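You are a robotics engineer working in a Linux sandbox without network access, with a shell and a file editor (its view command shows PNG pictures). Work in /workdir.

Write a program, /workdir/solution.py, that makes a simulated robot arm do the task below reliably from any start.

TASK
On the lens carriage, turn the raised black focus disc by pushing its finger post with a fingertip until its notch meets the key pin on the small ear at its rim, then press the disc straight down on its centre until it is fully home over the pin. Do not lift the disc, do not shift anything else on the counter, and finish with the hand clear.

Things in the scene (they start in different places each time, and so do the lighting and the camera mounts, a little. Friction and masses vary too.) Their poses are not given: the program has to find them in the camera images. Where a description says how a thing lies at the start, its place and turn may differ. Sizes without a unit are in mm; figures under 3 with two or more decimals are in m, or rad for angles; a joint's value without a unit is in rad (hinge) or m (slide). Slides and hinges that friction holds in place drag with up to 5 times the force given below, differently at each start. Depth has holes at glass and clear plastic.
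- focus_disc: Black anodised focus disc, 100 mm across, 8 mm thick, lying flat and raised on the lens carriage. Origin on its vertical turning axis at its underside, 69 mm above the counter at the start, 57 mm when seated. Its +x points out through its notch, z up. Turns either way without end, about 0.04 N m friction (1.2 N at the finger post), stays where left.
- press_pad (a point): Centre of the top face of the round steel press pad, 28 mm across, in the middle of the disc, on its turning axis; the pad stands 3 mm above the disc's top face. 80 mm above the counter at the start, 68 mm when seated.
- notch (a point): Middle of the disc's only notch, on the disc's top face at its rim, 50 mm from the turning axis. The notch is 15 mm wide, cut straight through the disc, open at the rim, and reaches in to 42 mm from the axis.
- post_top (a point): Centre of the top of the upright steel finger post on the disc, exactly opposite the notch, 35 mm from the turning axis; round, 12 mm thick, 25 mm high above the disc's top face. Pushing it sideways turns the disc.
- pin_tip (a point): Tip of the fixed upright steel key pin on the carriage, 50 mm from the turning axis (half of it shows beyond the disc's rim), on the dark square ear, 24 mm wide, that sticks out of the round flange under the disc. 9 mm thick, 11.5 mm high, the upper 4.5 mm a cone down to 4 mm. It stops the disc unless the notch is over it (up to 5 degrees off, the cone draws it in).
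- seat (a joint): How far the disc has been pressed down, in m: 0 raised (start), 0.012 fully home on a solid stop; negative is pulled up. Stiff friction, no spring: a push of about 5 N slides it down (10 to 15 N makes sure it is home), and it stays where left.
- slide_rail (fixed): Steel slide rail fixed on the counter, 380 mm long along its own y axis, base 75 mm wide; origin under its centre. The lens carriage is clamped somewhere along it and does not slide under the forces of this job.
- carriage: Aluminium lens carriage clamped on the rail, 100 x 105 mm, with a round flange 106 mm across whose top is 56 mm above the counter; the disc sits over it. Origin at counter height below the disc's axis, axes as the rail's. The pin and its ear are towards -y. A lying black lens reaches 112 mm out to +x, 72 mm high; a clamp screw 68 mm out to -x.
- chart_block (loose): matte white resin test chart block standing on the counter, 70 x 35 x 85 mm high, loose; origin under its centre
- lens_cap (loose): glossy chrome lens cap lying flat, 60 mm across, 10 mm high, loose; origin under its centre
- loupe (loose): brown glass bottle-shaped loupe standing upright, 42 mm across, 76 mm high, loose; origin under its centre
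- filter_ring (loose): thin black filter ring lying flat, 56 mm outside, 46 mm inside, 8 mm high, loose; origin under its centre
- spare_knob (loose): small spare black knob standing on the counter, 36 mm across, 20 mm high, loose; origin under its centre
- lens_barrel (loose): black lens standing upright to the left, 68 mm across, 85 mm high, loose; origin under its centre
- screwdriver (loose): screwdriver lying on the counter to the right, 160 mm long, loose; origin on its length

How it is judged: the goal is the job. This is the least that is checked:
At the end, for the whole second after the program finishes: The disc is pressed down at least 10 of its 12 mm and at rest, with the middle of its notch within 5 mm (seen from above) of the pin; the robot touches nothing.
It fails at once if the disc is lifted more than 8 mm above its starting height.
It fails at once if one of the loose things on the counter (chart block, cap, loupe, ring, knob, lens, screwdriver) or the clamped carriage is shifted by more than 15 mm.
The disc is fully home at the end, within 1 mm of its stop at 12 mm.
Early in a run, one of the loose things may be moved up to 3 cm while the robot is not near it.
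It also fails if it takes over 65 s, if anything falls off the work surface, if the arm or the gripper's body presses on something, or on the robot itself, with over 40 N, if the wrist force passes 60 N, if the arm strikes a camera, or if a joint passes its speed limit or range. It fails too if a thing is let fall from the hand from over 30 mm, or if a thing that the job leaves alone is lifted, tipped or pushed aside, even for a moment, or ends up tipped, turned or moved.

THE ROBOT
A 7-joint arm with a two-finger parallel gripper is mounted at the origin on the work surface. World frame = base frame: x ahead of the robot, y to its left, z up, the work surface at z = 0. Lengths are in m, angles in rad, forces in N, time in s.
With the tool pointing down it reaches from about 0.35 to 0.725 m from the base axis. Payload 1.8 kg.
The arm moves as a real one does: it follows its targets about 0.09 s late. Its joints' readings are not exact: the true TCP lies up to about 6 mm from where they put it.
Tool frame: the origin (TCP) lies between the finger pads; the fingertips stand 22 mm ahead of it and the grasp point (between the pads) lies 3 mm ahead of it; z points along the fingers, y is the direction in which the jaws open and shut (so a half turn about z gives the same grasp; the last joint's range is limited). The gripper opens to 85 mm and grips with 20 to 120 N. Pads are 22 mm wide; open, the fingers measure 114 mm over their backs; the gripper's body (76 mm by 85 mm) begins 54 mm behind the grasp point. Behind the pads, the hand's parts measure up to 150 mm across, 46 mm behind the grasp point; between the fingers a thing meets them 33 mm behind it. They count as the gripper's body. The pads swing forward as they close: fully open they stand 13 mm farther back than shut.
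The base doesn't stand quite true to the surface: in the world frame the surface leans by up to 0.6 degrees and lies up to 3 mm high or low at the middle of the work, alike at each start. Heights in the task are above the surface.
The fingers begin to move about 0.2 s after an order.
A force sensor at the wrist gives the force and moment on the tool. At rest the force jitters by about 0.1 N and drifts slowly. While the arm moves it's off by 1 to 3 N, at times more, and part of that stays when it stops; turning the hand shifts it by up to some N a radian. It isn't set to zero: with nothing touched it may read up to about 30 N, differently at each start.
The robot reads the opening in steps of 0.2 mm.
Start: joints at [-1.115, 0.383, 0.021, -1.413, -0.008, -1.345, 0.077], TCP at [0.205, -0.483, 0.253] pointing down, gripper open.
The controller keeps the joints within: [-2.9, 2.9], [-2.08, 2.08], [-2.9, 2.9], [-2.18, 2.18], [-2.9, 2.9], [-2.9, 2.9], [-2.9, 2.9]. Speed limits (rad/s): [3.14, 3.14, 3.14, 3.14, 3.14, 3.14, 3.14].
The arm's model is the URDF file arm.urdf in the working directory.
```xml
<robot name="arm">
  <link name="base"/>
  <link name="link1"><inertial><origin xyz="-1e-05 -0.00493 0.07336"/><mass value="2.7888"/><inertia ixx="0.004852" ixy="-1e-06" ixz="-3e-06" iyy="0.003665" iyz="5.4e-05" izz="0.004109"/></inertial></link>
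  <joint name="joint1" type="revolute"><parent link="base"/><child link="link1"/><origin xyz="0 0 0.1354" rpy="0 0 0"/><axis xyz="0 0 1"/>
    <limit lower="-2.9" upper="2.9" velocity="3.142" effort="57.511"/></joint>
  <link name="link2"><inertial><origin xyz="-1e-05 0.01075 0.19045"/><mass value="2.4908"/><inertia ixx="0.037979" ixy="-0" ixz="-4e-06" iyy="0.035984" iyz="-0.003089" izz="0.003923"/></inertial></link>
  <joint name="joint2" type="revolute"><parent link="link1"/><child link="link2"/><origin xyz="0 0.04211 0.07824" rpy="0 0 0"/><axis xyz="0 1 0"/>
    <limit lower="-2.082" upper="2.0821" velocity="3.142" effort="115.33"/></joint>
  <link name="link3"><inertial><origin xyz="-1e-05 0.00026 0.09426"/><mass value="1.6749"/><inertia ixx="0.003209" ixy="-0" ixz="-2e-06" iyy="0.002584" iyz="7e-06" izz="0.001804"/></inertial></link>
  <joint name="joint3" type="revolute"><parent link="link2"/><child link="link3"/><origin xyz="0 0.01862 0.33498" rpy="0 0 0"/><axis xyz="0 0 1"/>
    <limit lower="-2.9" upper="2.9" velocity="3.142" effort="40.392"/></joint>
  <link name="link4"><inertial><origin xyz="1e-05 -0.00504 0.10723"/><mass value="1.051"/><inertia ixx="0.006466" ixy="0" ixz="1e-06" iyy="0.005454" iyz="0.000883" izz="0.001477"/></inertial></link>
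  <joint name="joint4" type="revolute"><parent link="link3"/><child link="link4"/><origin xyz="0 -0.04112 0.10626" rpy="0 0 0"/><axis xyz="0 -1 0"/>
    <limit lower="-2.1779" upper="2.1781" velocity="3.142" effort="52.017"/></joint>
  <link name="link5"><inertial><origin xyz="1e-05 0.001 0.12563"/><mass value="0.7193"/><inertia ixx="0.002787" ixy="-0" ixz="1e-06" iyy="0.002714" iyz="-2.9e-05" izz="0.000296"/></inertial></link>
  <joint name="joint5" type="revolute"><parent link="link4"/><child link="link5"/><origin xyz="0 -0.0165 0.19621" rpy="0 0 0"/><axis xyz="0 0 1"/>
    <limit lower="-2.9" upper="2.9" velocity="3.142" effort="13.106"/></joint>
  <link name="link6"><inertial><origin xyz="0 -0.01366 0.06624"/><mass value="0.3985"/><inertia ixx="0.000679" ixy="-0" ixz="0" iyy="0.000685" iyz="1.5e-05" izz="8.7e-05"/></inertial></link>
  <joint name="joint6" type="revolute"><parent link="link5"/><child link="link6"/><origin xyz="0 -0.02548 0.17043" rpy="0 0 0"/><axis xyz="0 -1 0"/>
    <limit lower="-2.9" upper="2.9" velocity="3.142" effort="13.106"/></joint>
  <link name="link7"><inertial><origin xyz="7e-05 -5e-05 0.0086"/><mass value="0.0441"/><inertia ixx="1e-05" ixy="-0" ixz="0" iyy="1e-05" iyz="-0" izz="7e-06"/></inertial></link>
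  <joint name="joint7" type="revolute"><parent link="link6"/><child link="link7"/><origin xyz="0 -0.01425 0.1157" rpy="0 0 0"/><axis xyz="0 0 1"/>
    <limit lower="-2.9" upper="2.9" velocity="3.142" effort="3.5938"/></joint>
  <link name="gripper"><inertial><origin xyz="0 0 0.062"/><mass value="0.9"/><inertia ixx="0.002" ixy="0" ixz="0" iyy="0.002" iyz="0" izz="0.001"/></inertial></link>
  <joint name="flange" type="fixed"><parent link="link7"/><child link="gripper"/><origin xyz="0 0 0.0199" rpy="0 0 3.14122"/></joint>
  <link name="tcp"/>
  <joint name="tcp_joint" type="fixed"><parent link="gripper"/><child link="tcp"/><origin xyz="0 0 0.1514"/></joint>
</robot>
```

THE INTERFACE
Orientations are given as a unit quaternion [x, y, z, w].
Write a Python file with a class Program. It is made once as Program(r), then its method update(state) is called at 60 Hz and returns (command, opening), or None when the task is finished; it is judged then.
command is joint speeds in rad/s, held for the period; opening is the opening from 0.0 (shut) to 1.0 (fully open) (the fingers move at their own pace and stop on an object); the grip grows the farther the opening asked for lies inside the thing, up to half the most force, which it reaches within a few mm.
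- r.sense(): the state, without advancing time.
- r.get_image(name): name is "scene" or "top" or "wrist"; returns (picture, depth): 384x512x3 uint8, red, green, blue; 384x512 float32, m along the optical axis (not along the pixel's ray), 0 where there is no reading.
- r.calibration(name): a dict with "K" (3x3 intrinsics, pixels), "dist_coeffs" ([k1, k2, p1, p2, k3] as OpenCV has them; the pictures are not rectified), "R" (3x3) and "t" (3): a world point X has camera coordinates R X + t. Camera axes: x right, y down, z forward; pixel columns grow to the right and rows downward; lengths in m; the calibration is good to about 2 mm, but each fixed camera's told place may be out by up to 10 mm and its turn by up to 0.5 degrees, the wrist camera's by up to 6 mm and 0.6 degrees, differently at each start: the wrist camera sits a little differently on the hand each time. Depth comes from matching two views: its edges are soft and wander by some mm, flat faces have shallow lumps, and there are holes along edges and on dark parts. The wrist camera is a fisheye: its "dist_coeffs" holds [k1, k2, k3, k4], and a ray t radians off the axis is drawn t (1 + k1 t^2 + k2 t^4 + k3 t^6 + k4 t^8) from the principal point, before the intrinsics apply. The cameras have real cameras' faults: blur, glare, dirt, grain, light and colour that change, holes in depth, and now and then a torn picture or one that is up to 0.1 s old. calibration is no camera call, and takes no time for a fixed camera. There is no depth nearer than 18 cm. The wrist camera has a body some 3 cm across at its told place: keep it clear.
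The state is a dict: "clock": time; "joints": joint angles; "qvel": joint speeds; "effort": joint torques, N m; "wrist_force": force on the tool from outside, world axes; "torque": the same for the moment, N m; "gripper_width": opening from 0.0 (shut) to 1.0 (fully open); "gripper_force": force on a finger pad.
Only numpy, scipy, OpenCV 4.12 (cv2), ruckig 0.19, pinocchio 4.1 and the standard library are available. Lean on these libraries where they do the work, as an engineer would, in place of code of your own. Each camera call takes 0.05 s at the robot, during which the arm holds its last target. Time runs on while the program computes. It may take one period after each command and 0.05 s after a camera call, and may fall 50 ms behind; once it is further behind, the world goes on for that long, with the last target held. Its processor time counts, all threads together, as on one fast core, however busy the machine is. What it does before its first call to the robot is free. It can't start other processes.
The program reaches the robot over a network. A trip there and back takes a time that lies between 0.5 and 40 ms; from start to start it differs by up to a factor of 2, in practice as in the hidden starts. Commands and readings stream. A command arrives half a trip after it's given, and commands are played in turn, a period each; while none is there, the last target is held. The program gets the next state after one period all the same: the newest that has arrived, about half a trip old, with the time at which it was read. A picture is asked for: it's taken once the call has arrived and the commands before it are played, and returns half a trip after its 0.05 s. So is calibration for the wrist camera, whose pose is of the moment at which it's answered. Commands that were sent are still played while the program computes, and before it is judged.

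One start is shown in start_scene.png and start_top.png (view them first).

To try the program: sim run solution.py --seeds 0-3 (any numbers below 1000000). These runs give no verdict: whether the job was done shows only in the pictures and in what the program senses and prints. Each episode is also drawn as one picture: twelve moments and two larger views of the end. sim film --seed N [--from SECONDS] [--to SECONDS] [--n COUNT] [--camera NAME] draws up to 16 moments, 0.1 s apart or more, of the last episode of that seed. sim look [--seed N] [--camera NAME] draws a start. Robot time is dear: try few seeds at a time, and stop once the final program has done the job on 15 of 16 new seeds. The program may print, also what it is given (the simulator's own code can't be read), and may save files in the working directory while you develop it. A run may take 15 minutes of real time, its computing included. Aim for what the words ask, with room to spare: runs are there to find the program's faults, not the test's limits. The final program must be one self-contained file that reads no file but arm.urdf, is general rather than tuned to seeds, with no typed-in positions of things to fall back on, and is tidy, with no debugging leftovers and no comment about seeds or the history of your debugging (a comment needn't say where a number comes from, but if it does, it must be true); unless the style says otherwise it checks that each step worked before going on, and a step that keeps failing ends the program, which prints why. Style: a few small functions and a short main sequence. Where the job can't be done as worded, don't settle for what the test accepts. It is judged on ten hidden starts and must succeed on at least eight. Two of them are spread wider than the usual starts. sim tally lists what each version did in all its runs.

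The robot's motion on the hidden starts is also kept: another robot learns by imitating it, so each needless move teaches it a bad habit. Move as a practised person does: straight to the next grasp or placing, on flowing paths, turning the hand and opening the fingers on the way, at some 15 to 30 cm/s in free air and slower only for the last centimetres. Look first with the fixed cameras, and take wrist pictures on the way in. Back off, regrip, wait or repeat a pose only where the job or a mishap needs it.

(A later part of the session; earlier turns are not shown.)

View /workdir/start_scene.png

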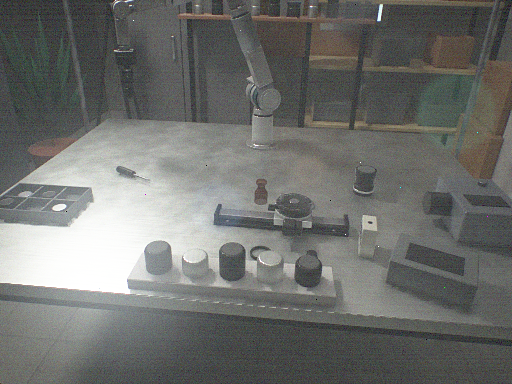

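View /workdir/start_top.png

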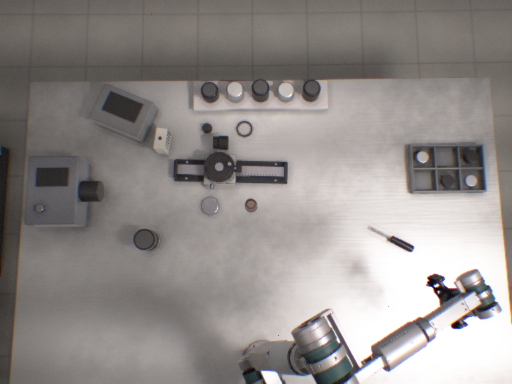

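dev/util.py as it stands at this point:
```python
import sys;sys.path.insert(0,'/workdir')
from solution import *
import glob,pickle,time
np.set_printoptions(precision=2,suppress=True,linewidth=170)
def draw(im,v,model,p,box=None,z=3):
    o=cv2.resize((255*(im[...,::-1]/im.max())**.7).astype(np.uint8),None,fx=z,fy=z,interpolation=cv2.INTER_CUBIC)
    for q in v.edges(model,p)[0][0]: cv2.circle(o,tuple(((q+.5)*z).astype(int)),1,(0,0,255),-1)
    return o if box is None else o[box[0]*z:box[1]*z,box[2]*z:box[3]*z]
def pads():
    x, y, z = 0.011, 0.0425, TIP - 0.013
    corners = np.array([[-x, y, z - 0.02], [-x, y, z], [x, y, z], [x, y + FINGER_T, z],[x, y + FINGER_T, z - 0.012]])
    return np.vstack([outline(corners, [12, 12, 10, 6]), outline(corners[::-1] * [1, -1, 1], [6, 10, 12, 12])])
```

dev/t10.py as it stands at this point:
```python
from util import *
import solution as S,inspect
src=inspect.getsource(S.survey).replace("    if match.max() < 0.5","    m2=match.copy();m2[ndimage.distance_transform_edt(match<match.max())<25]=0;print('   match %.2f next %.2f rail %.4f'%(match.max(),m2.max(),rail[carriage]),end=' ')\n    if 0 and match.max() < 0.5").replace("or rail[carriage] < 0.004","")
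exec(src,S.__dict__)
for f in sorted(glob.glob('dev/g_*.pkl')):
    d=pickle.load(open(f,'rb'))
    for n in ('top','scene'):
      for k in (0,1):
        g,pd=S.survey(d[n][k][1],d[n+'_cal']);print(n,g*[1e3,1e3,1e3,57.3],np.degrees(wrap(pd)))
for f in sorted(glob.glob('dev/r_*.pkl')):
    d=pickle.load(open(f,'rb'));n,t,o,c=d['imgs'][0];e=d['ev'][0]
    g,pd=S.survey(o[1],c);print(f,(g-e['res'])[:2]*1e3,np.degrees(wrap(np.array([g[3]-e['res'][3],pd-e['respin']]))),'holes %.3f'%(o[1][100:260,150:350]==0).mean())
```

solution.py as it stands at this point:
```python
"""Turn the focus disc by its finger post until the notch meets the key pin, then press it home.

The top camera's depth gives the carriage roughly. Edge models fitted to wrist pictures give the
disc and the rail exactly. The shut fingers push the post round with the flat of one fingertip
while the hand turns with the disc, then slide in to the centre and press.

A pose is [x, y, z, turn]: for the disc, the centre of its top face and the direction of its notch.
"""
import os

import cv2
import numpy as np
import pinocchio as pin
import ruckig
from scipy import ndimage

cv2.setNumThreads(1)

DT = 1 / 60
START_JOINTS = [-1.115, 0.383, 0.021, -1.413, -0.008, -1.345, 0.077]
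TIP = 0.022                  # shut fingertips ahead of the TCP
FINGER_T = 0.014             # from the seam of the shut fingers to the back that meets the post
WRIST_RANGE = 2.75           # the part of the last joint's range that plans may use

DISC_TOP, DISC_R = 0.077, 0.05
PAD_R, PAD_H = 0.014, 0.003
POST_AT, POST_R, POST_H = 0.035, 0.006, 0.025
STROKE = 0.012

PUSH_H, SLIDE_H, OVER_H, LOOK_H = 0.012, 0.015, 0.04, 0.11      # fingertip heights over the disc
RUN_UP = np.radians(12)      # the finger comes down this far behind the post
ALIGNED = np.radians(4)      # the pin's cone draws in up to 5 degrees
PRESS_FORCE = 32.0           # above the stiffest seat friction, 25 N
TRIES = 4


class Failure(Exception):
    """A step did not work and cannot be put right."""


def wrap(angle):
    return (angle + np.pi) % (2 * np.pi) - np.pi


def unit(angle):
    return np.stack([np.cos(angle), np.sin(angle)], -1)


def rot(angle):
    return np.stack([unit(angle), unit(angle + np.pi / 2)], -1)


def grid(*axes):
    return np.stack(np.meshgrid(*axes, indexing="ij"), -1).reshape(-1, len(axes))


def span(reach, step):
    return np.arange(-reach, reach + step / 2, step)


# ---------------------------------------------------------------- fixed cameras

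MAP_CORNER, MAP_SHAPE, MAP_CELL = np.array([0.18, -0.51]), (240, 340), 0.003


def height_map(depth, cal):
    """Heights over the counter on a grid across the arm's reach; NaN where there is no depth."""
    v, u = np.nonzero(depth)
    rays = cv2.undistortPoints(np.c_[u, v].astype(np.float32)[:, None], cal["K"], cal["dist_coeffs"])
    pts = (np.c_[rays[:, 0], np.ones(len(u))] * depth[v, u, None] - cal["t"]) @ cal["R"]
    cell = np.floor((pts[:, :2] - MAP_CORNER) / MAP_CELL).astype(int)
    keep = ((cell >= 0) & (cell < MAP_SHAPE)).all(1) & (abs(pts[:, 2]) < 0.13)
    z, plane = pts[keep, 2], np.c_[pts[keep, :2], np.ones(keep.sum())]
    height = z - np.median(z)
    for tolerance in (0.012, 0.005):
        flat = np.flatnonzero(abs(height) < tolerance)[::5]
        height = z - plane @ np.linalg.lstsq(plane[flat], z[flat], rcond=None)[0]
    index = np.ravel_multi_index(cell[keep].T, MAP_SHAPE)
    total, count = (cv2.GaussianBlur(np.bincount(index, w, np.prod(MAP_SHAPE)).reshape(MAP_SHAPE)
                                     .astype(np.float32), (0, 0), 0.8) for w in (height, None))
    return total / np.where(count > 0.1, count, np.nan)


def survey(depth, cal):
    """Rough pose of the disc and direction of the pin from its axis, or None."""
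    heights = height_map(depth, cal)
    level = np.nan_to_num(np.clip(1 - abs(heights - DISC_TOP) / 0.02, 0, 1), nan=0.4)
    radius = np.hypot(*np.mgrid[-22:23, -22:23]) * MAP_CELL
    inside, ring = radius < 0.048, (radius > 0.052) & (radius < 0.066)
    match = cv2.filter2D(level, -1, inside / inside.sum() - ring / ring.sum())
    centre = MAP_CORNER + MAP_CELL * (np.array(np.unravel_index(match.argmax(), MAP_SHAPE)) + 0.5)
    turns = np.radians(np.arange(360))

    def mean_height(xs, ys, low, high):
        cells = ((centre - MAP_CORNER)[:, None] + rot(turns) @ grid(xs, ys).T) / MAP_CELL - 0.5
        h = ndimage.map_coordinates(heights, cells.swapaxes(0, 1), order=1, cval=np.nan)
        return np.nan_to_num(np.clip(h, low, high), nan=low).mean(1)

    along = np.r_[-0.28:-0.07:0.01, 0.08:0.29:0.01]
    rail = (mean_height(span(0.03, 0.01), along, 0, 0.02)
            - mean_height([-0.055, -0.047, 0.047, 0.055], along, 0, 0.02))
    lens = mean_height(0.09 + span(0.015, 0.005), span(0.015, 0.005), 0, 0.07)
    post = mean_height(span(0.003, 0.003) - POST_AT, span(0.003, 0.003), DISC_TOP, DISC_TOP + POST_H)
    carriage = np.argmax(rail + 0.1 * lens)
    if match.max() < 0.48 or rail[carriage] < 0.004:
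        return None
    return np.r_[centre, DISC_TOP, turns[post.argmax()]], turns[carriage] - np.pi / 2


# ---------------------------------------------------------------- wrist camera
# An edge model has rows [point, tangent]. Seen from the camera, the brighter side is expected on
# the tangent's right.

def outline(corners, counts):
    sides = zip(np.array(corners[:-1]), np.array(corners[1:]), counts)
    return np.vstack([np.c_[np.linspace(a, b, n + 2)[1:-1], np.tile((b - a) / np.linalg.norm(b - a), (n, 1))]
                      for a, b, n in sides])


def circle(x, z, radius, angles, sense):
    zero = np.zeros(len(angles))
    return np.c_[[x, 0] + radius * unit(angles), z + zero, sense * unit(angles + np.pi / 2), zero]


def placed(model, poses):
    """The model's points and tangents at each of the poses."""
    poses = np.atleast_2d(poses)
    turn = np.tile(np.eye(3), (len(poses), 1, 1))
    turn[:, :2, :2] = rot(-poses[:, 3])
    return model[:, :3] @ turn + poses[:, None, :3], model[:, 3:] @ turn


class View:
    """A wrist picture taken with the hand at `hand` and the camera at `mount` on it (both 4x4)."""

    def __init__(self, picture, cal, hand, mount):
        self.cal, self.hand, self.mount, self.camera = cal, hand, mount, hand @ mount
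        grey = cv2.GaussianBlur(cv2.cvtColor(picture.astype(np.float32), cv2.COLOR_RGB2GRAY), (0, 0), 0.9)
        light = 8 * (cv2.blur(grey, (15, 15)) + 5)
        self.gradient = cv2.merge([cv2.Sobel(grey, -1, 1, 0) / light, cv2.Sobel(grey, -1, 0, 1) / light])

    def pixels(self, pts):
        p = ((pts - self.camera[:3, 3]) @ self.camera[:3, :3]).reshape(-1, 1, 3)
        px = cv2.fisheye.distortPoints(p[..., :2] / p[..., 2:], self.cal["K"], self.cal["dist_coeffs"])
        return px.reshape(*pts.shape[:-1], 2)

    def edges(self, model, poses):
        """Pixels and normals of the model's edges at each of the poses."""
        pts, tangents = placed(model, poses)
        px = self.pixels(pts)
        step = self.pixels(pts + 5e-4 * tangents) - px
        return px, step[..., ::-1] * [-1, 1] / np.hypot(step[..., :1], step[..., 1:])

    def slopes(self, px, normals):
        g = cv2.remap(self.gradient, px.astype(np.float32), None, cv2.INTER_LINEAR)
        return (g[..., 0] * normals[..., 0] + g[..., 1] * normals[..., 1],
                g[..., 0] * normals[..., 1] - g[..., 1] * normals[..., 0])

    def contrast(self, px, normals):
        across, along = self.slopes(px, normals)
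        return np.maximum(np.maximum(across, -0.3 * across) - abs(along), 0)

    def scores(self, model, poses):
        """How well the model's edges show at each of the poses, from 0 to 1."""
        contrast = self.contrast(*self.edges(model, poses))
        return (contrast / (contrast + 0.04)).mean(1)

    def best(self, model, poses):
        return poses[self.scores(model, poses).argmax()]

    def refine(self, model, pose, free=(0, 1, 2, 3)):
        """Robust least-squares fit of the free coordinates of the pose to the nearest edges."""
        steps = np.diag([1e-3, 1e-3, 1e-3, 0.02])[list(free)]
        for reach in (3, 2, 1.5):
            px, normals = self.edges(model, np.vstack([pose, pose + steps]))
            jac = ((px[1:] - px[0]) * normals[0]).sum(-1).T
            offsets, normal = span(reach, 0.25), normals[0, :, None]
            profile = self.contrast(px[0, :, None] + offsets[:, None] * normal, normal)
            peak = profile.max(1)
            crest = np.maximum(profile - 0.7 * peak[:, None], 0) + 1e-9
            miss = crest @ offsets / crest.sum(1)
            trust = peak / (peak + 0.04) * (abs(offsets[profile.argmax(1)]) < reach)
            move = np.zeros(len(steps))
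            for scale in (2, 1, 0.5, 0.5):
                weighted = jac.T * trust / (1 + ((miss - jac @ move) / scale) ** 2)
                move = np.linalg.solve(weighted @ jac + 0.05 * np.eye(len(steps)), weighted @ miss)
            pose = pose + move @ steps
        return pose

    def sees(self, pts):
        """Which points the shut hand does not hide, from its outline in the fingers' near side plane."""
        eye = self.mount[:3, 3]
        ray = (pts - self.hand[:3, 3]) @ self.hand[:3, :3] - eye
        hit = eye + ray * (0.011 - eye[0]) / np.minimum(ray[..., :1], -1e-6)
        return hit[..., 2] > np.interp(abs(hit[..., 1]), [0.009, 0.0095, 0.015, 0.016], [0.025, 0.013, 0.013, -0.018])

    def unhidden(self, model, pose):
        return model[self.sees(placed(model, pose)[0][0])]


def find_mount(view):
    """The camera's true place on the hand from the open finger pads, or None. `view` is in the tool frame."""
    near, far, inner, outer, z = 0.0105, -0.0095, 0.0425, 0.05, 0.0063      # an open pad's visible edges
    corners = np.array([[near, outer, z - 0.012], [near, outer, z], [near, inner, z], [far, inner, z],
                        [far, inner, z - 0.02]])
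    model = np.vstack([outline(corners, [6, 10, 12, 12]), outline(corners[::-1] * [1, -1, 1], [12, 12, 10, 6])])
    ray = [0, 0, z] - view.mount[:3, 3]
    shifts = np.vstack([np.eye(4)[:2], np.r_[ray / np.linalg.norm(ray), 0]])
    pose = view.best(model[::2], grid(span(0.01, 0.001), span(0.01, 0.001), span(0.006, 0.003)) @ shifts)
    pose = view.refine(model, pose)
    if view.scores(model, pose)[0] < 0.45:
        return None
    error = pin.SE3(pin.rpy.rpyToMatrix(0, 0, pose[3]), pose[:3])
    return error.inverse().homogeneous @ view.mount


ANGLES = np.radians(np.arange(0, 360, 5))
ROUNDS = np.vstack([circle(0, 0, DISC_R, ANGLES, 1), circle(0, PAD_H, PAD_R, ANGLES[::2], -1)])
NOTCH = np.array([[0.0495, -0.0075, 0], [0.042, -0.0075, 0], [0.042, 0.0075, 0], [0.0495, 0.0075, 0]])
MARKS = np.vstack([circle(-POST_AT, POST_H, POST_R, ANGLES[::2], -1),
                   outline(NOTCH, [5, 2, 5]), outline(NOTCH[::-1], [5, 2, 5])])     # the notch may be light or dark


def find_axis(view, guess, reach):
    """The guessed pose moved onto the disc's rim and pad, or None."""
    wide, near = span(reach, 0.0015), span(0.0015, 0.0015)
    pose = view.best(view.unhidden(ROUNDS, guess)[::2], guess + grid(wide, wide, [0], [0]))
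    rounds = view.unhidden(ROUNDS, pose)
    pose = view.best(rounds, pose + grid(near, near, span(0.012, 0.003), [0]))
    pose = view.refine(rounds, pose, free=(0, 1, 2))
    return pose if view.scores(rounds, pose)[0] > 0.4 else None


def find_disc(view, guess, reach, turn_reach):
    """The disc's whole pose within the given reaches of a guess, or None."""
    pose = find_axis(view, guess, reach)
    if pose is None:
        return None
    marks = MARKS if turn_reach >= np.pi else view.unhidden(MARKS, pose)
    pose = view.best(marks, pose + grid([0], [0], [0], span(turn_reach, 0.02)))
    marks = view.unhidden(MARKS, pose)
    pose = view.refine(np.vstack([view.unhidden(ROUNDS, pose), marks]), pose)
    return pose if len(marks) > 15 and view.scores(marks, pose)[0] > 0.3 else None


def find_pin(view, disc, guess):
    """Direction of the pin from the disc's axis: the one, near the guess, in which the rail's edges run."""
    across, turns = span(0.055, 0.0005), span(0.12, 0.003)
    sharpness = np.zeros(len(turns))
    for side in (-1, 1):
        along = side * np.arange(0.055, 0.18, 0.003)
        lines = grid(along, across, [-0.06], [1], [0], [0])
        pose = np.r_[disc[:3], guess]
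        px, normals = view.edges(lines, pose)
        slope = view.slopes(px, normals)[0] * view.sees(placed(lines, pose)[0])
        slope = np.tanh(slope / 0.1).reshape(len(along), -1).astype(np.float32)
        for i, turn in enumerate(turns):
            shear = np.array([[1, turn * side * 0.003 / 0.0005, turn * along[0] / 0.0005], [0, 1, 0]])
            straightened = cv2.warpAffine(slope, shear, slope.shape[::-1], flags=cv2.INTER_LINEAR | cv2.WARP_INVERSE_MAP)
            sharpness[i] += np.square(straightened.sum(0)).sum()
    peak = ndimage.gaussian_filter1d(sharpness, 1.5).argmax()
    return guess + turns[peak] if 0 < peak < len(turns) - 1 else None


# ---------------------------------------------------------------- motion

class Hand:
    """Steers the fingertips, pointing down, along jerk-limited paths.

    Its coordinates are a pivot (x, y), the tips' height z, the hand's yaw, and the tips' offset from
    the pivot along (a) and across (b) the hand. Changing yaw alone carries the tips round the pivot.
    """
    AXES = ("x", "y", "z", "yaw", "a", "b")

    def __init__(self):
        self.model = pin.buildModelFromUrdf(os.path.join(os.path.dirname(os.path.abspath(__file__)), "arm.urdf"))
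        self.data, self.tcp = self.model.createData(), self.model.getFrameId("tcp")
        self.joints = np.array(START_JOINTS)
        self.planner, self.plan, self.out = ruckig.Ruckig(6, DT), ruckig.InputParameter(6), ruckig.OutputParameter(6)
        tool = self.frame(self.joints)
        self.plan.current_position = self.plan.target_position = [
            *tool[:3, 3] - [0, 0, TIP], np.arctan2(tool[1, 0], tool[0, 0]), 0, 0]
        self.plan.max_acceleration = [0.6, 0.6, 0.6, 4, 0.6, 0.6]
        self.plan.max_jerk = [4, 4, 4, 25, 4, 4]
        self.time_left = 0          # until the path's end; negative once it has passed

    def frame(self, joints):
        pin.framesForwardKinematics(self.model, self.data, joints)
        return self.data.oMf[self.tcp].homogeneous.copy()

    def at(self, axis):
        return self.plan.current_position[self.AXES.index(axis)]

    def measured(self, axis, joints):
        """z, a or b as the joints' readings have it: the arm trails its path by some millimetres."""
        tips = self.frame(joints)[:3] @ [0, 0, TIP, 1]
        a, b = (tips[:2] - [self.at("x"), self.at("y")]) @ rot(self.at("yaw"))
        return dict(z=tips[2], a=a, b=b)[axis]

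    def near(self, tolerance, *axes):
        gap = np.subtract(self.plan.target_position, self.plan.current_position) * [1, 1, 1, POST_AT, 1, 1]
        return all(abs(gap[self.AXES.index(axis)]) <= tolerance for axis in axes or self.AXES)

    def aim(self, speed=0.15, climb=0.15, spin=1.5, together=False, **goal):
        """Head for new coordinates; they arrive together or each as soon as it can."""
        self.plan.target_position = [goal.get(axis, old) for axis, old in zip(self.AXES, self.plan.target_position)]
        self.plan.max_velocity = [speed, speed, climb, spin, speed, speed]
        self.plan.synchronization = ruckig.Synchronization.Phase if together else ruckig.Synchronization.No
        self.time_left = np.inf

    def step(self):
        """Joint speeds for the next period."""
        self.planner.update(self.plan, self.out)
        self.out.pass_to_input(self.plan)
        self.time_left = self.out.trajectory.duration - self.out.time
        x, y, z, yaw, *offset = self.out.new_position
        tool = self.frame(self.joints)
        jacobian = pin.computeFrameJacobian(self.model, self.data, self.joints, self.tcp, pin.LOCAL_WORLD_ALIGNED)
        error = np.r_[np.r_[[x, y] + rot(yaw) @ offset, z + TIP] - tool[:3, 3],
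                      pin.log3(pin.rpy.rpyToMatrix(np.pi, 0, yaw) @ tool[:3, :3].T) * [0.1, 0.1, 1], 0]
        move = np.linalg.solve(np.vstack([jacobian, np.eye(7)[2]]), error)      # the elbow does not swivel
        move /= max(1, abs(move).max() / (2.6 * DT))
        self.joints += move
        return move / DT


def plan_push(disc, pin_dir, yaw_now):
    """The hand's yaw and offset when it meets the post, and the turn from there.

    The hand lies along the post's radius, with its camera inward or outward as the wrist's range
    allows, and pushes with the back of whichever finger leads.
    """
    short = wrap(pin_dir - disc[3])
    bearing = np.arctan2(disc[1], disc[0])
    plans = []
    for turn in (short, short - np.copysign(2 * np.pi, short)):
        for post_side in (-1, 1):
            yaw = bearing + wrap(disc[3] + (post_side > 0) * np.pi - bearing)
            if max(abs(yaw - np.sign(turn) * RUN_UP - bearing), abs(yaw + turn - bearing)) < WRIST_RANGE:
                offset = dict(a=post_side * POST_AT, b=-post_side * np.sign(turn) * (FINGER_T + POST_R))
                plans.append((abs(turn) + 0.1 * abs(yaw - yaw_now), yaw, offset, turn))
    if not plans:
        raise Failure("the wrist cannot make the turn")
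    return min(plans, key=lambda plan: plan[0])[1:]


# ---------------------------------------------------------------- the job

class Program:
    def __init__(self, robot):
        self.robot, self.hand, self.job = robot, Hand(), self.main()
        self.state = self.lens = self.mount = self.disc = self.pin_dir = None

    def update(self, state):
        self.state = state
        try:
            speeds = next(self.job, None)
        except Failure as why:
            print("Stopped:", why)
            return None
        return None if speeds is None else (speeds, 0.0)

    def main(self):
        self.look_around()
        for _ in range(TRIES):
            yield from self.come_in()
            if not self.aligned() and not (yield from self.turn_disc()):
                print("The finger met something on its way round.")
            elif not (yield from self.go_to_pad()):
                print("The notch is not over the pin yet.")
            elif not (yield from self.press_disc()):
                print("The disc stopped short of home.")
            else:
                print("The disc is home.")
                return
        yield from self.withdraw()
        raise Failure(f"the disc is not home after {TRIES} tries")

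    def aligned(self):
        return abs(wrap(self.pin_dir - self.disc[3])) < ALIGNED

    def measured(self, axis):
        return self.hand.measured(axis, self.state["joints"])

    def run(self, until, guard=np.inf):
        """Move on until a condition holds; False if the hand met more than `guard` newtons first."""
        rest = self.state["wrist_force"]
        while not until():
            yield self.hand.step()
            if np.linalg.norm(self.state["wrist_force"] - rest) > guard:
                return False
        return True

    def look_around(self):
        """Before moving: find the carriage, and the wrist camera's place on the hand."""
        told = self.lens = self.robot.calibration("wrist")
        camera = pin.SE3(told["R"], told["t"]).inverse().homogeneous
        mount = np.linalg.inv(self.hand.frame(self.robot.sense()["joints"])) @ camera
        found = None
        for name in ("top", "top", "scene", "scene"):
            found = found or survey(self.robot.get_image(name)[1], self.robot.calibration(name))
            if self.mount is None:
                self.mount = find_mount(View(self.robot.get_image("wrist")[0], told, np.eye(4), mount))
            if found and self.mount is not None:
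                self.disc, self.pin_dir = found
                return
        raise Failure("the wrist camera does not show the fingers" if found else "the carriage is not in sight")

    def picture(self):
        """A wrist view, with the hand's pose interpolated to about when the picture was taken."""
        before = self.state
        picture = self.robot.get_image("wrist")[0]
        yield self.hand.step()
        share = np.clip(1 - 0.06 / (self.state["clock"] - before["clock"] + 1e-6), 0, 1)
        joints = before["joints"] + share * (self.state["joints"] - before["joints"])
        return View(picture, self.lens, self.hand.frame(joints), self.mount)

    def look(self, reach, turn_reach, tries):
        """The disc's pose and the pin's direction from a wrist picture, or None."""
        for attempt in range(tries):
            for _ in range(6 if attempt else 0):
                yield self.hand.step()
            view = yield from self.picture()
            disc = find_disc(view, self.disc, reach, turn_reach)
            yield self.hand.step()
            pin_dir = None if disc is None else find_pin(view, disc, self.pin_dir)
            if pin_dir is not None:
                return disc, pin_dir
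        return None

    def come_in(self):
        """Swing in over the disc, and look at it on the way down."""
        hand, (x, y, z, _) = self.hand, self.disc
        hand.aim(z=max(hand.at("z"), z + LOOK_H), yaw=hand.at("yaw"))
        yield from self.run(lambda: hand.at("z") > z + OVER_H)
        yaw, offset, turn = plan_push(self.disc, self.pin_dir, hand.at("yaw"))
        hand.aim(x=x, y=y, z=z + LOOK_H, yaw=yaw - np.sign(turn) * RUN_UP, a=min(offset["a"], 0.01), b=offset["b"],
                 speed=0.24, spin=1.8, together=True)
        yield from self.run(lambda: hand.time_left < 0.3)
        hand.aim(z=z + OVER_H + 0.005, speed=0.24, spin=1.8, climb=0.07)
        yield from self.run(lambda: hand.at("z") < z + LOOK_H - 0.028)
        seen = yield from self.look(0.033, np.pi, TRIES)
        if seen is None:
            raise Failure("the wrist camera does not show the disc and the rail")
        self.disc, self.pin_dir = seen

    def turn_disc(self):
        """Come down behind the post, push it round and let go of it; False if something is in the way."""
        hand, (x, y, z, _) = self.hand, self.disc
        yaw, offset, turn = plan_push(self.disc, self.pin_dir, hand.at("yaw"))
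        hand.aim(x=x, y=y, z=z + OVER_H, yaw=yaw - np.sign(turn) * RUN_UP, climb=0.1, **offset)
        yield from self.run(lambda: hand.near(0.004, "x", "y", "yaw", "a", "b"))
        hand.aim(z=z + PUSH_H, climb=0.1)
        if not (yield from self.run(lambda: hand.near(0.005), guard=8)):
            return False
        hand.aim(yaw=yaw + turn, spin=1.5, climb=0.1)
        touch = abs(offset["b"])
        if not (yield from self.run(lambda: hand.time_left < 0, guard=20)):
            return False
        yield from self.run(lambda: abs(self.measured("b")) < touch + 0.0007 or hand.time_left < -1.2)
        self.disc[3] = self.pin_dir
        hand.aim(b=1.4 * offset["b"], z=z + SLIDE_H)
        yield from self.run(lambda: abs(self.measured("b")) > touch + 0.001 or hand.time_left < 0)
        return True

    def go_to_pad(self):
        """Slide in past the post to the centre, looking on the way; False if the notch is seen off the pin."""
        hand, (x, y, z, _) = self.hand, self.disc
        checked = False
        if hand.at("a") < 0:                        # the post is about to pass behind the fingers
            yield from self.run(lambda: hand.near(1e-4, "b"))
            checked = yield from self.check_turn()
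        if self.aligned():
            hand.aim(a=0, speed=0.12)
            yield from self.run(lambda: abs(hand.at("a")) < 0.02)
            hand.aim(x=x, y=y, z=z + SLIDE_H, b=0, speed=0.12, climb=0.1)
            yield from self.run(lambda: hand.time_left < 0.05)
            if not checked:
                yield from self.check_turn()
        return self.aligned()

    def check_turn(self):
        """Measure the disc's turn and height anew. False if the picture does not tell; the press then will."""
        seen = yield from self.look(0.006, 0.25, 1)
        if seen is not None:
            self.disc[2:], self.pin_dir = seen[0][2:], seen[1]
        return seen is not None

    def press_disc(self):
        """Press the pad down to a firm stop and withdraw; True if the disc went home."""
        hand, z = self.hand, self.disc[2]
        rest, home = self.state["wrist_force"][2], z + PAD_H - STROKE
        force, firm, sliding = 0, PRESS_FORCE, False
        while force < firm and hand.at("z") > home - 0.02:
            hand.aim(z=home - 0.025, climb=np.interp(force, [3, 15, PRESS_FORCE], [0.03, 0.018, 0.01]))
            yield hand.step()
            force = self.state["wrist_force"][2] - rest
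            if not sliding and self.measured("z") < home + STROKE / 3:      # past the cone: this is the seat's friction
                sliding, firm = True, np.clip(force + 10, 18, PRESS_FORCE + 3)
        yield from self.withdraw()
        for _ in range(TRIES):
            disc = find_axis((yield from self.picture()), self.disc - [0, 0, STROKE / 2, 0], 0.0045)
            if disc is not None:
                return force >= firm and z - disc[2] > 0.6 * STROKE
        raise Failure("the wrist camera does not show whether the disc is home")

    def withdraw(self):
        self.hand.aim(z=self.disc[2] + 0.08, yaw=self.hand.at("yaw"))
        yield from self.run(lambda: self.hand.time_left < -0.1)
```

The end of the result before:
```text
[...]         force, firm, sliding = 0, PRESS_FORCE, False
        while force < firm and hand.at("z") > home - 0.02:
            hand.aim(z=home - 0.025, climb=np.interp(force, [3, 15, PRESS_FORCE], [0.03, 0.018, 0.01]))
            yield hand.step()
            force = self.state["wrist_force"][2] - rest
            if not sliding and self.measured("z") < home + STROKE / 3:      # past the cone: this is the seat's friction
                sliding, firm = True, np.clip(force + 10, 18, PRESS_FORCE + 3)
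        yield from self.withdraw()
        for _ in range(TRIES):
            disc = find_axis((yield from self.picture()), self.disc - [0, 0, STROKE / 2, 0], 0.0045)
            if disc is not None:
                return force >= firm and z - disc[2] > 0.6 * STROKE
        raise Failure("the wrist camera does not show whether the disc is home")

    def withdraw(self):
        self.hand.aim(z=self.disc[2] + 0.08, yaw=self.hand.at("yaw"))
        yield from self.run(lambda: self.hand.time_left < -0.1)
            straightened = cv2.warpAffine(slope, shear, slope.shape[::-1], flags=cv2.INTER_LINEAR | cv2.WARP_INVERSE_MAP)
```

```bash
cd /workdir; python3 - <<'E'
s=open('solution.py').read()
def rep(a,b,n=1):
    global s
    assert s.count(a)==n,(a,s.count(a))
    s=s.replace(a,b)
i=s.index("    allows, and pushes");j=s.index("    return min(plans")
s=s[:i]+'''    allows, and pushes with the back of whichever finger leads. If the range runs out, the turn is cut
    short and the next try does the rest.
    """
    short = wrap(pin_dir - disc[3])
    bearing = np.arctan2(disc[1], disc[0])
    plans = []
    for wanted in (short, short - np.copysign(2 * np.pi, short)):
        for post_side in (-1, 1):
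            way, wrist = np.sign(wanted), wrap(disc[3] + (post_side > 0) * np.pi - bearing)
            spare = WRIST_RANGE - abs(wrist - way * RUN_UP)
            turn = np.clip(wrist + wanted, -WRIST_RANGE, WRIST_RANGE) - wrist
            cost = abs(turn) + 20 * abs(wanted - turn) + 0.1 * abs(bearing + wrist - yaw_now) + max(0.25 - spare, 0)
            offset = dict(a=post_side * POST_AT, b=-post_side * way * (FINGER_T + POST_R))
            if spare > 0:
                plans.append((cost, bearing + wrist, offset, turn))
'''+s[j:]
rep("        self.disc[3] = self.pin_dir\n","        self.disc[3] += turn\n")
rep("import os\n\n","")
rep('os.path.join(os.path.dirname(os.path.abspath(__file__)), "arm.urdf")','"arm.urdf"')
rep("disc and the rail exactly. The shut fingers push the post round with the flat of one fingertip","disc and the rail closely. The shut fingers push the post round with the back of one fingertip")
rep("self.lens","self.wrist_cal",3)
rep("pose)[0] < 0.45:","pose)[0] < 0.4:")
rep("self.joints = np.array(START_JOINTS)\n","self.joints = np.array(START_JOINTS)        # the controller's targets, followed from here on\n")
rep('''    across, turns = span(0.055, 0.0005), span(0.12, 0.003)
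''','''    across, turns = span(0.055, 0.0005), span(0.12, 0.003)
    pose = np.r_[disc[:3], guess]
''')
rep("        pose = np.r_[disc[:3], guess]\n        px","        px")
rep('''            shear = np.array([[1, turn * side * 0.003 / 0.0005, turn * along[0] / 0.0005], [0, 1, 0]])
            straightened = cv2.warpAffine(slope, shear, slope.shape[::-1], flags=cv2.INTER_LINEAR | cv2.WARP_INVERSE_MAP)
            sharpness[i] += np.square(straightened.sum(0)).sum()
''','''            per_row, first_row = -turn * np.array([along[1] - along[0], along[0]]) / (across[1] - across[0])
            sheared = cv2.warpAffine(slope, np.array([[1, per_row, first_row], [0, 1, 0]]), slope.shape[::-1])
            sharpness[i] += np.square(sheared.sum(0)).sum()
''')
open('solution.py','w').write(s)
E
cat > dev/t13.py <<'E'
from util import *
rng=np.random.default_rng(0);flip=cut=long=0;N=5000
for _ in range(N):
    b=rng.uniform(-.45,.45);psi=rng.uniform(-.9,.9);th=rng.uniform(-np.pi,np.pi)
    d=np.r_[.53*unit(b),.077,th];pd=psi-np.pi/2
    y,o,t=plan_push(d+[0,0,0,rng.normal()*.07],pd+rng.normal()*.02,-1.17)
    y2,o2,t2=plan_push(d,pd,y-np.sign(t)*RUN_UP)
    flip+=o['a']!=o2['a'];cut+=abs(wrap(pd-th-t2))>ALIGNED;long+=abs(t2)>3.4
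    assert np.sign(t2)==-np.sign(o2['a']*o2['b'])
print(flip/N,cut/N,long/N)
h=Hand()
for f in sorted(glob.glob('dev/r_*.pkl')):
    d=pickle.load(open(f,'rb'));e=d['ev'][0];v=View(e['im'],d['lens'],e['hand'],e['mount'])
    im=[i for i in d['imgs'] if i[0]=='wrist'][0][2][0];w=View(im,d['lens'],np.eye(4),e['mount'])
    c=np.array([[.0105,.05,-.0057],[.0105,.05,.0063],[.0105,.0425,.0063],[-.0095,.0425,.0063],[-.0095,.0425,-.0137]])
    m=np.vstack([outline(c,[6,10,12,12]),outline(c[::-1]*[1,-1,1],[12,12,10,6])])
    L=d['log'];k=np.argmax([abs(l[1][6]) for l in L])
    print(f,'pin diff %.2f'%np.degrees(find_pin(v,e['res'],e['pin'])-e['respin']),'mount score',w.scores(m,np.zeros(4)),'q7 %.2f plan %.2f'%(L[k][1][6],np.arctan2(L[k][2][1],L[k][2][0])-L[k][2][3]))
E
python3 dev/t13.py; awk 'length>120' solution.py
```

```text
0.0038 0.0016 0.0
dev/r_434_227.pkl pin diff 0.00 mount score [0.78] q7 1.93 plan 1.79
dev/r_478_110.pkl pin diff 0.00 mount score [0.81] q7 -1.86 plan -1.89
dev/r_490_-106.pkl pin diff 0.00 mount score [0.85] q7 1.78 plan 1.62
dev/r_494_-14.pkl pin diff 0.00 mount score [0.86] q7 -1.94 plan -2.02
dev/r_496_-62.pkl pin diff 0.00 mount score [0.85] q7 2.76 plan 2.68
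dev/r_500_-58.pkl pin diff 0.00 mount score [0.86] q7 1.91 plan 1.74
dev/r_502_70.pkl pin diff 0.00 mount score [0.74] q7 -1.86 plan -1.94
dev/r_518_58.pkl pin diff 0.00 mount score [0.83] q7 1.78 plan 1.62
dev/r_520_-49.pkl pin diff 0.00 mount score [0.8] q7 1.58 plan 1.44
dev/r_526_-37.pkl pin diff 0.00 mount score [0.83] q7 2.74 plan 2.67
dev/r_526_122.pkl pin diff 0.00 mount score [0.85] q7 1.68 plan 1.63
dev/r_548_68.pkl pin diff 0.00 mount score [0.82] q7 -1.39 plan -1.46
dev/r_556_13.pkl pin diff 0.00 mount score [0.48] q7 -1.08 plan -1.14
dev/r_566_55.pkl pin diff 0.00 mount score [0.83] q7 2.18 plan 2.03
dev/r_632_68.pkl pin diff 0.00 mount score [0.86] q7 2.80 plan 2.74
```

```bash
cd /workdir; sed -i 's/^WRIST_RANGE = 2.75 /WRIST_RANGE = 2.65 /' solution.py; python3 dev/t13.py | head -1; sim run solution.py --seeds 100-107
```

```text
0.0046 0.0056 0.0
seed 100: ran (12.7 s, 0.06 s of it while the program computed)
  peaks (forces smoothed over 0.04 s; joint_speed as a share of its limit): {'wrist_N': 27.51, 'joint_speed': 0.53}
  printed:
    The disc is home.
seed 101: ran (10.27 s, 0.05 s of it while the program computed)
  peaks (forces smoothed over 0.04 s; joint_speed as a share of its limit): {'wrist_N': 26.92, 'joint_speed': 0.47}
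  printed:
    The disc is home.
seed 102: ran (12.7 s, 0.06 s of it while the program computed)
  peaks (forces smoothed over 0.04 s; joint_speed as a share of its limit): {'wrist_N': 27.18, 'joint_speed': 0.58}
  printed:
    The disc is home.
seed 103: ran (10.85 s, 0.05 s of it while the program computed)
  peaks (forces smoothed over 0.04 s; joint_speed as a share of its limit): {'wrist_N': 31.49, 'joint_speed': 0.6}
  printed:
    The disc is home.
seed 104: ran (10.97 s)
  peaks (forces smoothed over 0.04 s; joint_speed as a share of its limit): {'wrist_N': 31.76, 'joint_speed': 0.56}
  printed:
    The disc is home.
seed 105: ran (11.83 s)
  peaks (forces smoothed over 0.04 s; joint_speed as a share of its limit): {'wrist_N': 30.3, 'joint_speed': 0.71}
  printed:
    The disc is home.
seed 106: ran (11.25 s, 0.06 s of it while the program computed)
  peaks (forces smoothed over 0.04 s; joint_speed as a share of its limit): {'wrist_N': 25.37, 'joint_speed': 0.58}
  printed:
    The disc is home.
seed 107: ran (10.96 s, 0.06 s of it while the program computed)
  peaks (forces smoothed over 0.04 s; joint_speed as a share of its limit): {'wrist_N': 32.66, 'joint_speed': 0.55}
  printed:
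    The disc is home.
seed 100 drawn, picture: /workdir/pics/film_40_100.png
seed 101 drawn, picture: /workdir/pics/film_40_101.png
seed 102 drawn, picture: /workdir/pics/film_40_102.png
seed 103 drawn, picture: /workdir/pics/film_40_103.png
seed 104 drawn, picture: /workdir/pics/film_40_104.png
seed 105 drawn, picture: /workdir/pics/film_40_105.png
seed 106 drawn, picture: /workdir/pics/film_40_106.png
seed 107 drawn, picture: /workdir/pics/film_40_107.png
8 run
```

```bash
cd /workdir; sim run solution.py --seeds 108-115 | grep -v drawn; python3 - <<'E'
import cv2,glob,numpy as np
o=[]
for s in range(100,116):
    im=cv2.imread(glob.glob('pics/film_*_%d.png'%s)[0])[675:,:600][130:300,190:380].astype(float)
    im=cv2.resize((255*(im/im.max())**.7).astype(np.uint8),None,fx=2.5,fy=2.5,interpolation=cv2.INTER_CUBIC)
    cv2.putText(im,str(s),(5,20),0,.7,(0,0,255),2);o.append(im)
cv2.imwrite('dev/o.png',np.vstack([np.hstack(o[i:i+4]) for i in range(0,16,4)]))
E
sim film --seed 105 --from 3.5 --to 11 --n 16 --camera wrist; sim tally solution.py
```

View /workdir/dev/o.png

```text
seed 108: ran (10.64 s, 0.06 s of it while the program computed)
  peaks (forces smoothed over 0.04 s; joint_speed as a share of its limit): {'wrist_N': 31.03, 'joint_speed': 0.61}
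  printed:
    The disc is home.
seed 109: ran (11.9 s, 0.06 s of it while the program computed)
  peaks (forces smoothed over 0.04 s; joint_speed as a share of its limit): {'wrist_N': 31.41, 'joint_speed': 0.59}
  printed:
    The disc is home.
seed 110: ran (10.62 s, 0.07 s of it while the program computed)
  peaks (forces smoothed over 0.04 s; joint_speed as a share of its limit): {'wrist_N': 26.25, 'joint_speed': 0.5}
  printed:
    The disc is home.
seed 111: ran (11.23 s, 0.05 s of it while the program computed)
  peaks (forces smoothed over 0.04 s; joint_speed as a share of its limit): {'wrist_N': 29.45, 'joint_speed': 0.57}
  printed:
    The disc is home.
seed 112: ran (12.21 s, 0.05 s of it while the program computed)
  peaks (forces smoothed over 0.04 s; joint_speed as a share of its limit): {'wrist_N': 32.5, 'joint_speed': 0.54}
  printed:
    The disc is home.
seed 113: ran (9.43 s)
  peaks (forces smoothed over 0.04 s; joint_speed as a share of its limit): {'wrist_N': 28.8, 'joint_speed': 0.6}
  printed:
    The disc is home.
seed 114: ran (10.53 s)
  peaks (forces smoothed over 0.04 s; joint_speed as a share of its limit): {'wrist_N': 31.58, 'joint_speed': 0.56}
  printed:
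    The disc is home.
seed 115: ran (10.96 s, 0.05 s of it while the program computed)
  peaks (forces smoothed over 0.04 s; joint_speed as a share of its limit): {'wrist_N': 23.75, 'joint_speed': 0.61}
  printed:
    The disc is home.
8 run
picture: /workdir/pics/part_0_105.png
version 1, dev/grab.py: 4 runs, on seeds 0-3; peak wrist force 0 N, highest fall 0 mm, largest shift of a thing to be left alone 0 mm
version 2, dev/ex1.py: 4 runs, on seeds 0-3; peak wrist force 2 N, highest fall 0 mm, largest shift of a thing to be left alone 0 mm
version 3, dev_run.py: 4 runs, on seeds 0-3; peak wrist force 3 N, highest fall 0 mm, largest shift of a thing to be left alone 0 mm
version 4, dev_run.py: 4 runs, on seeds 0-3; peak wrist force 36 N, highest fall 0 mm, largest shift of a thing to be left alone 0 mm
version 5, dev_run.py: 6 runs, on seeds 1-6; peak wrist force 32 N, highest fall 0 mm, largest shift of a thing to be left alone 0 mm
version 6, dev_f1.py: 2 runs, on seeds 7-8; peak wrist force 34 N, highest fall 0 mm, largest shift of a thing to be left alone 0 mm
version 7, dev_f2.py: 2 runs, on seeds 9-10; peak wrist force 38 N, highest fall 0 mm, largest shift of a thing to be left alone 0 mm
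version 8, dev_run.py: 6 runs, on seeds 9-14; peak wrist force 31 N, highest fall 0 mm, largest shift of a thing to be left alone 0 mm
version 9, solution.py as it stands: 16 runs, on seeds 100-115; peak wrist force 33 N, highest fall 0 mm, largest shift of a thing to be left alone 0 mm
```

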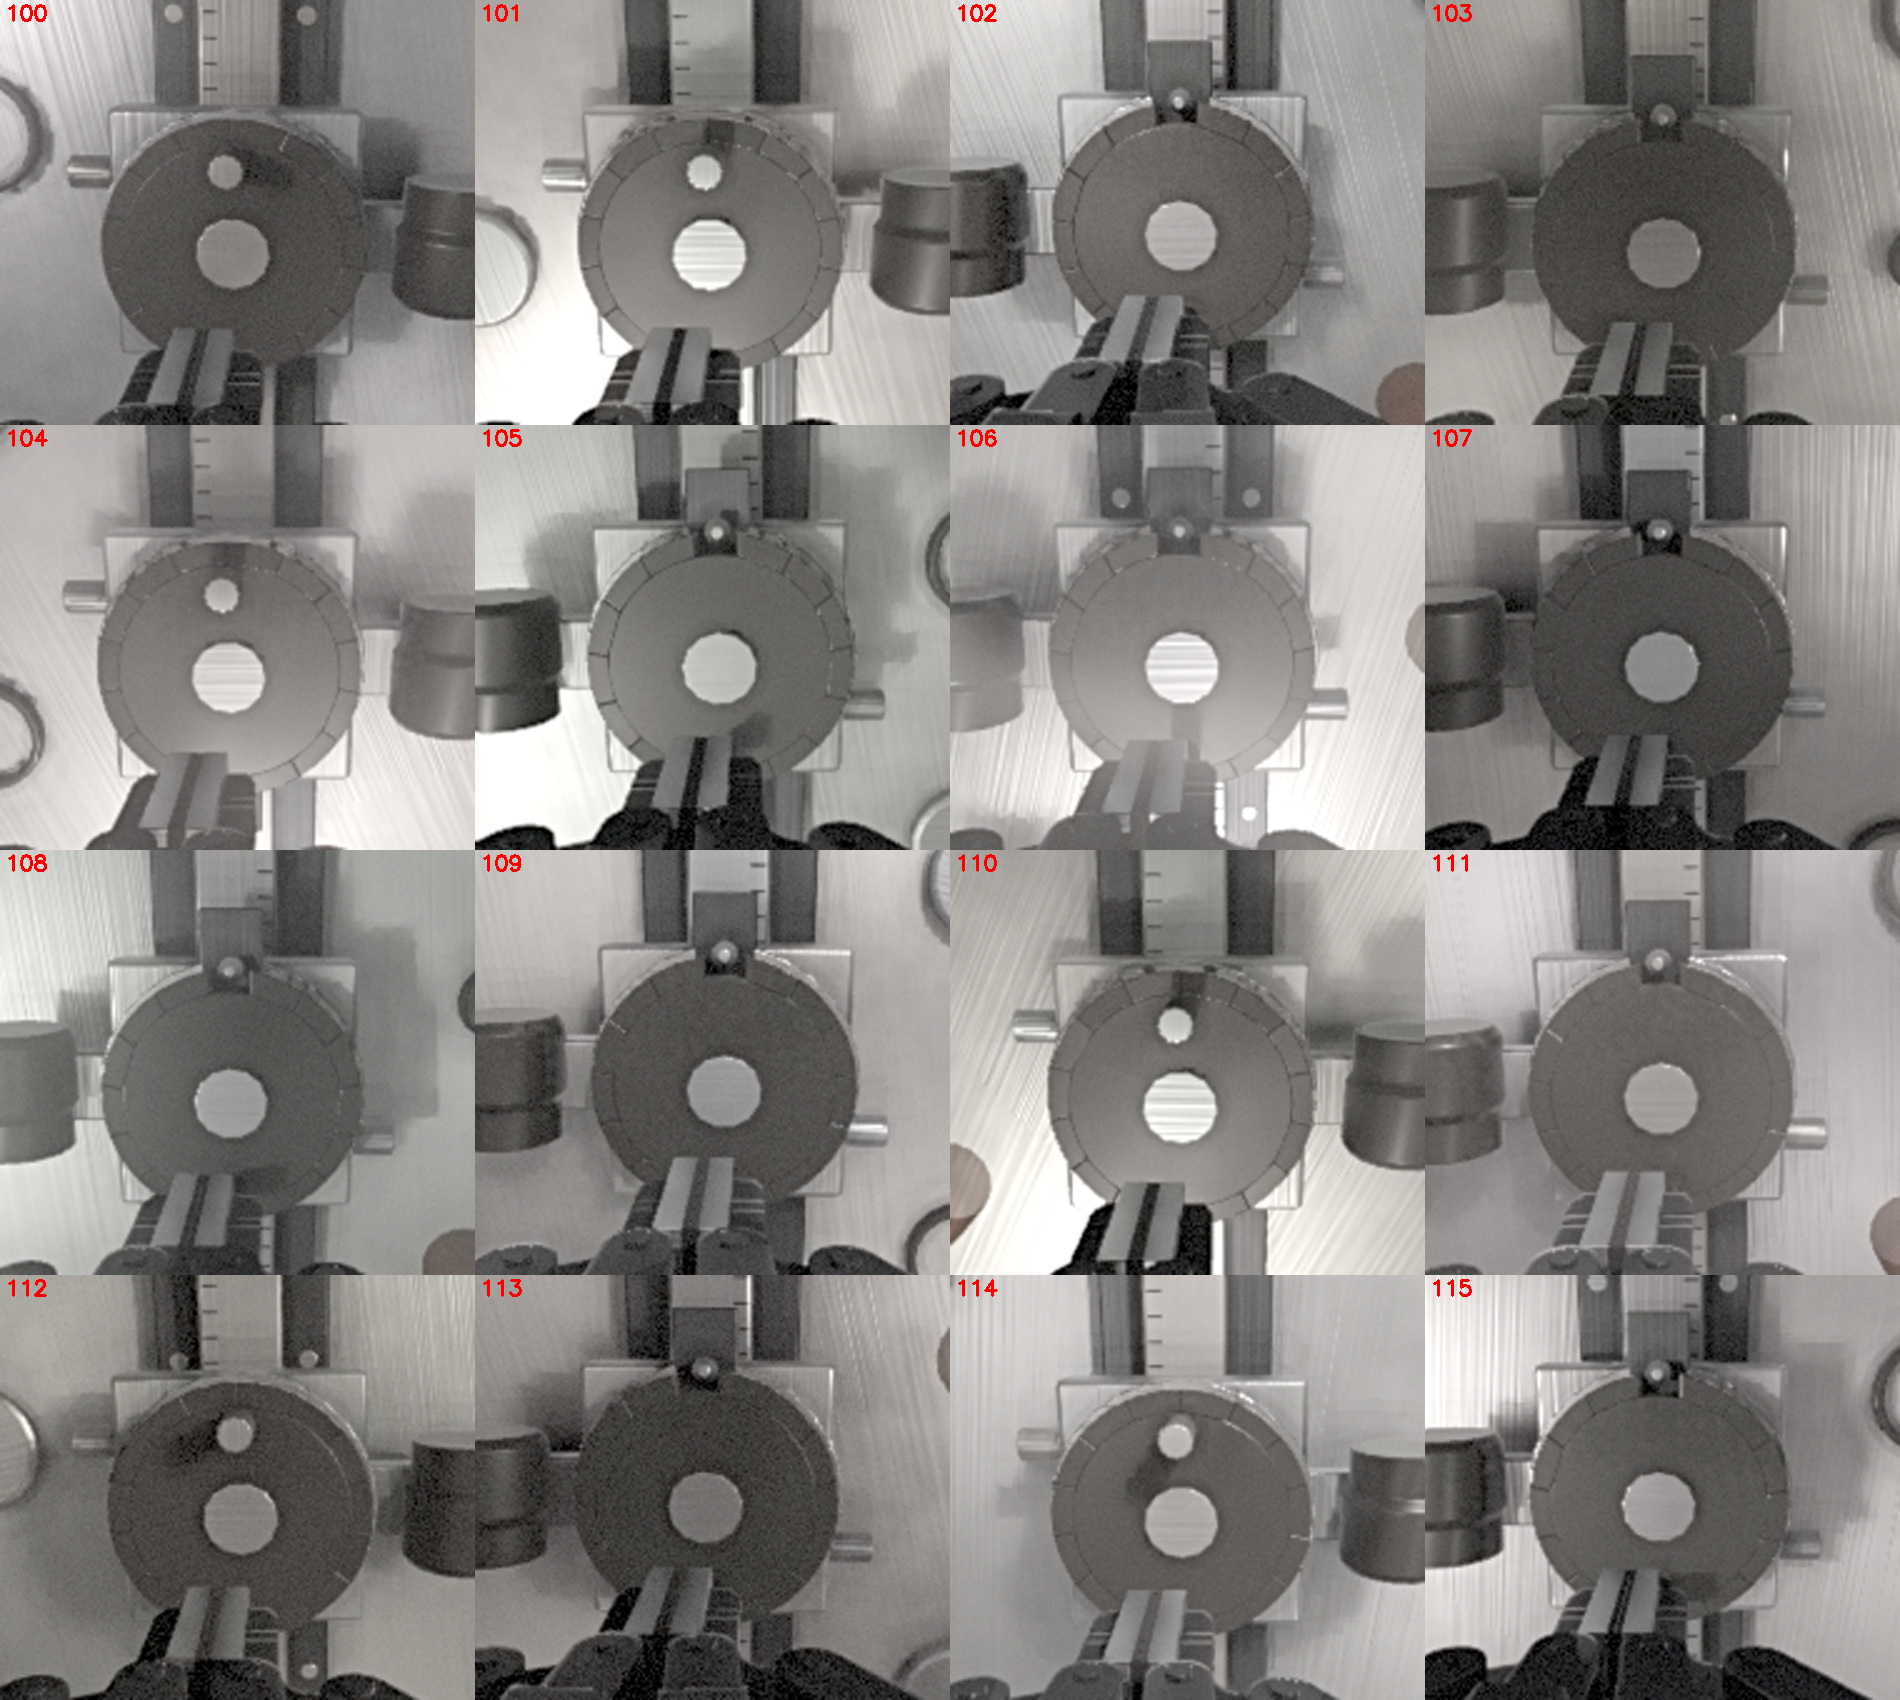

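View /workdir/pics/part_0_105.png

```bash
cd /workdir; rm -rf dev dev_run.py dev_f1.py dev_f2.py __pycache__; ls; grep -n -i -E "seed|debug|pickle" solution.py; wc -l solution.py
```

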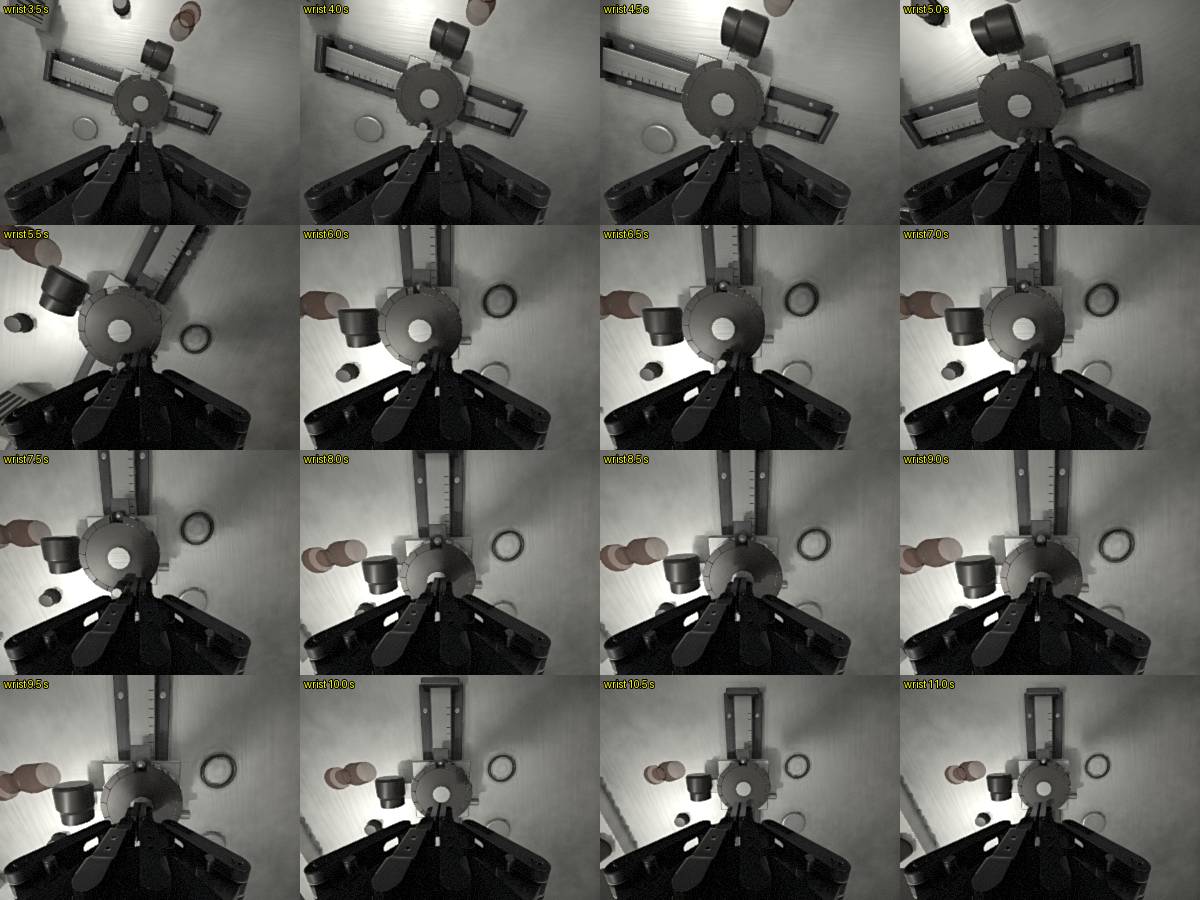

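```text
arm.urdf
pics
solution.py
start_scene.png
start_top.png
509 solution.py
```

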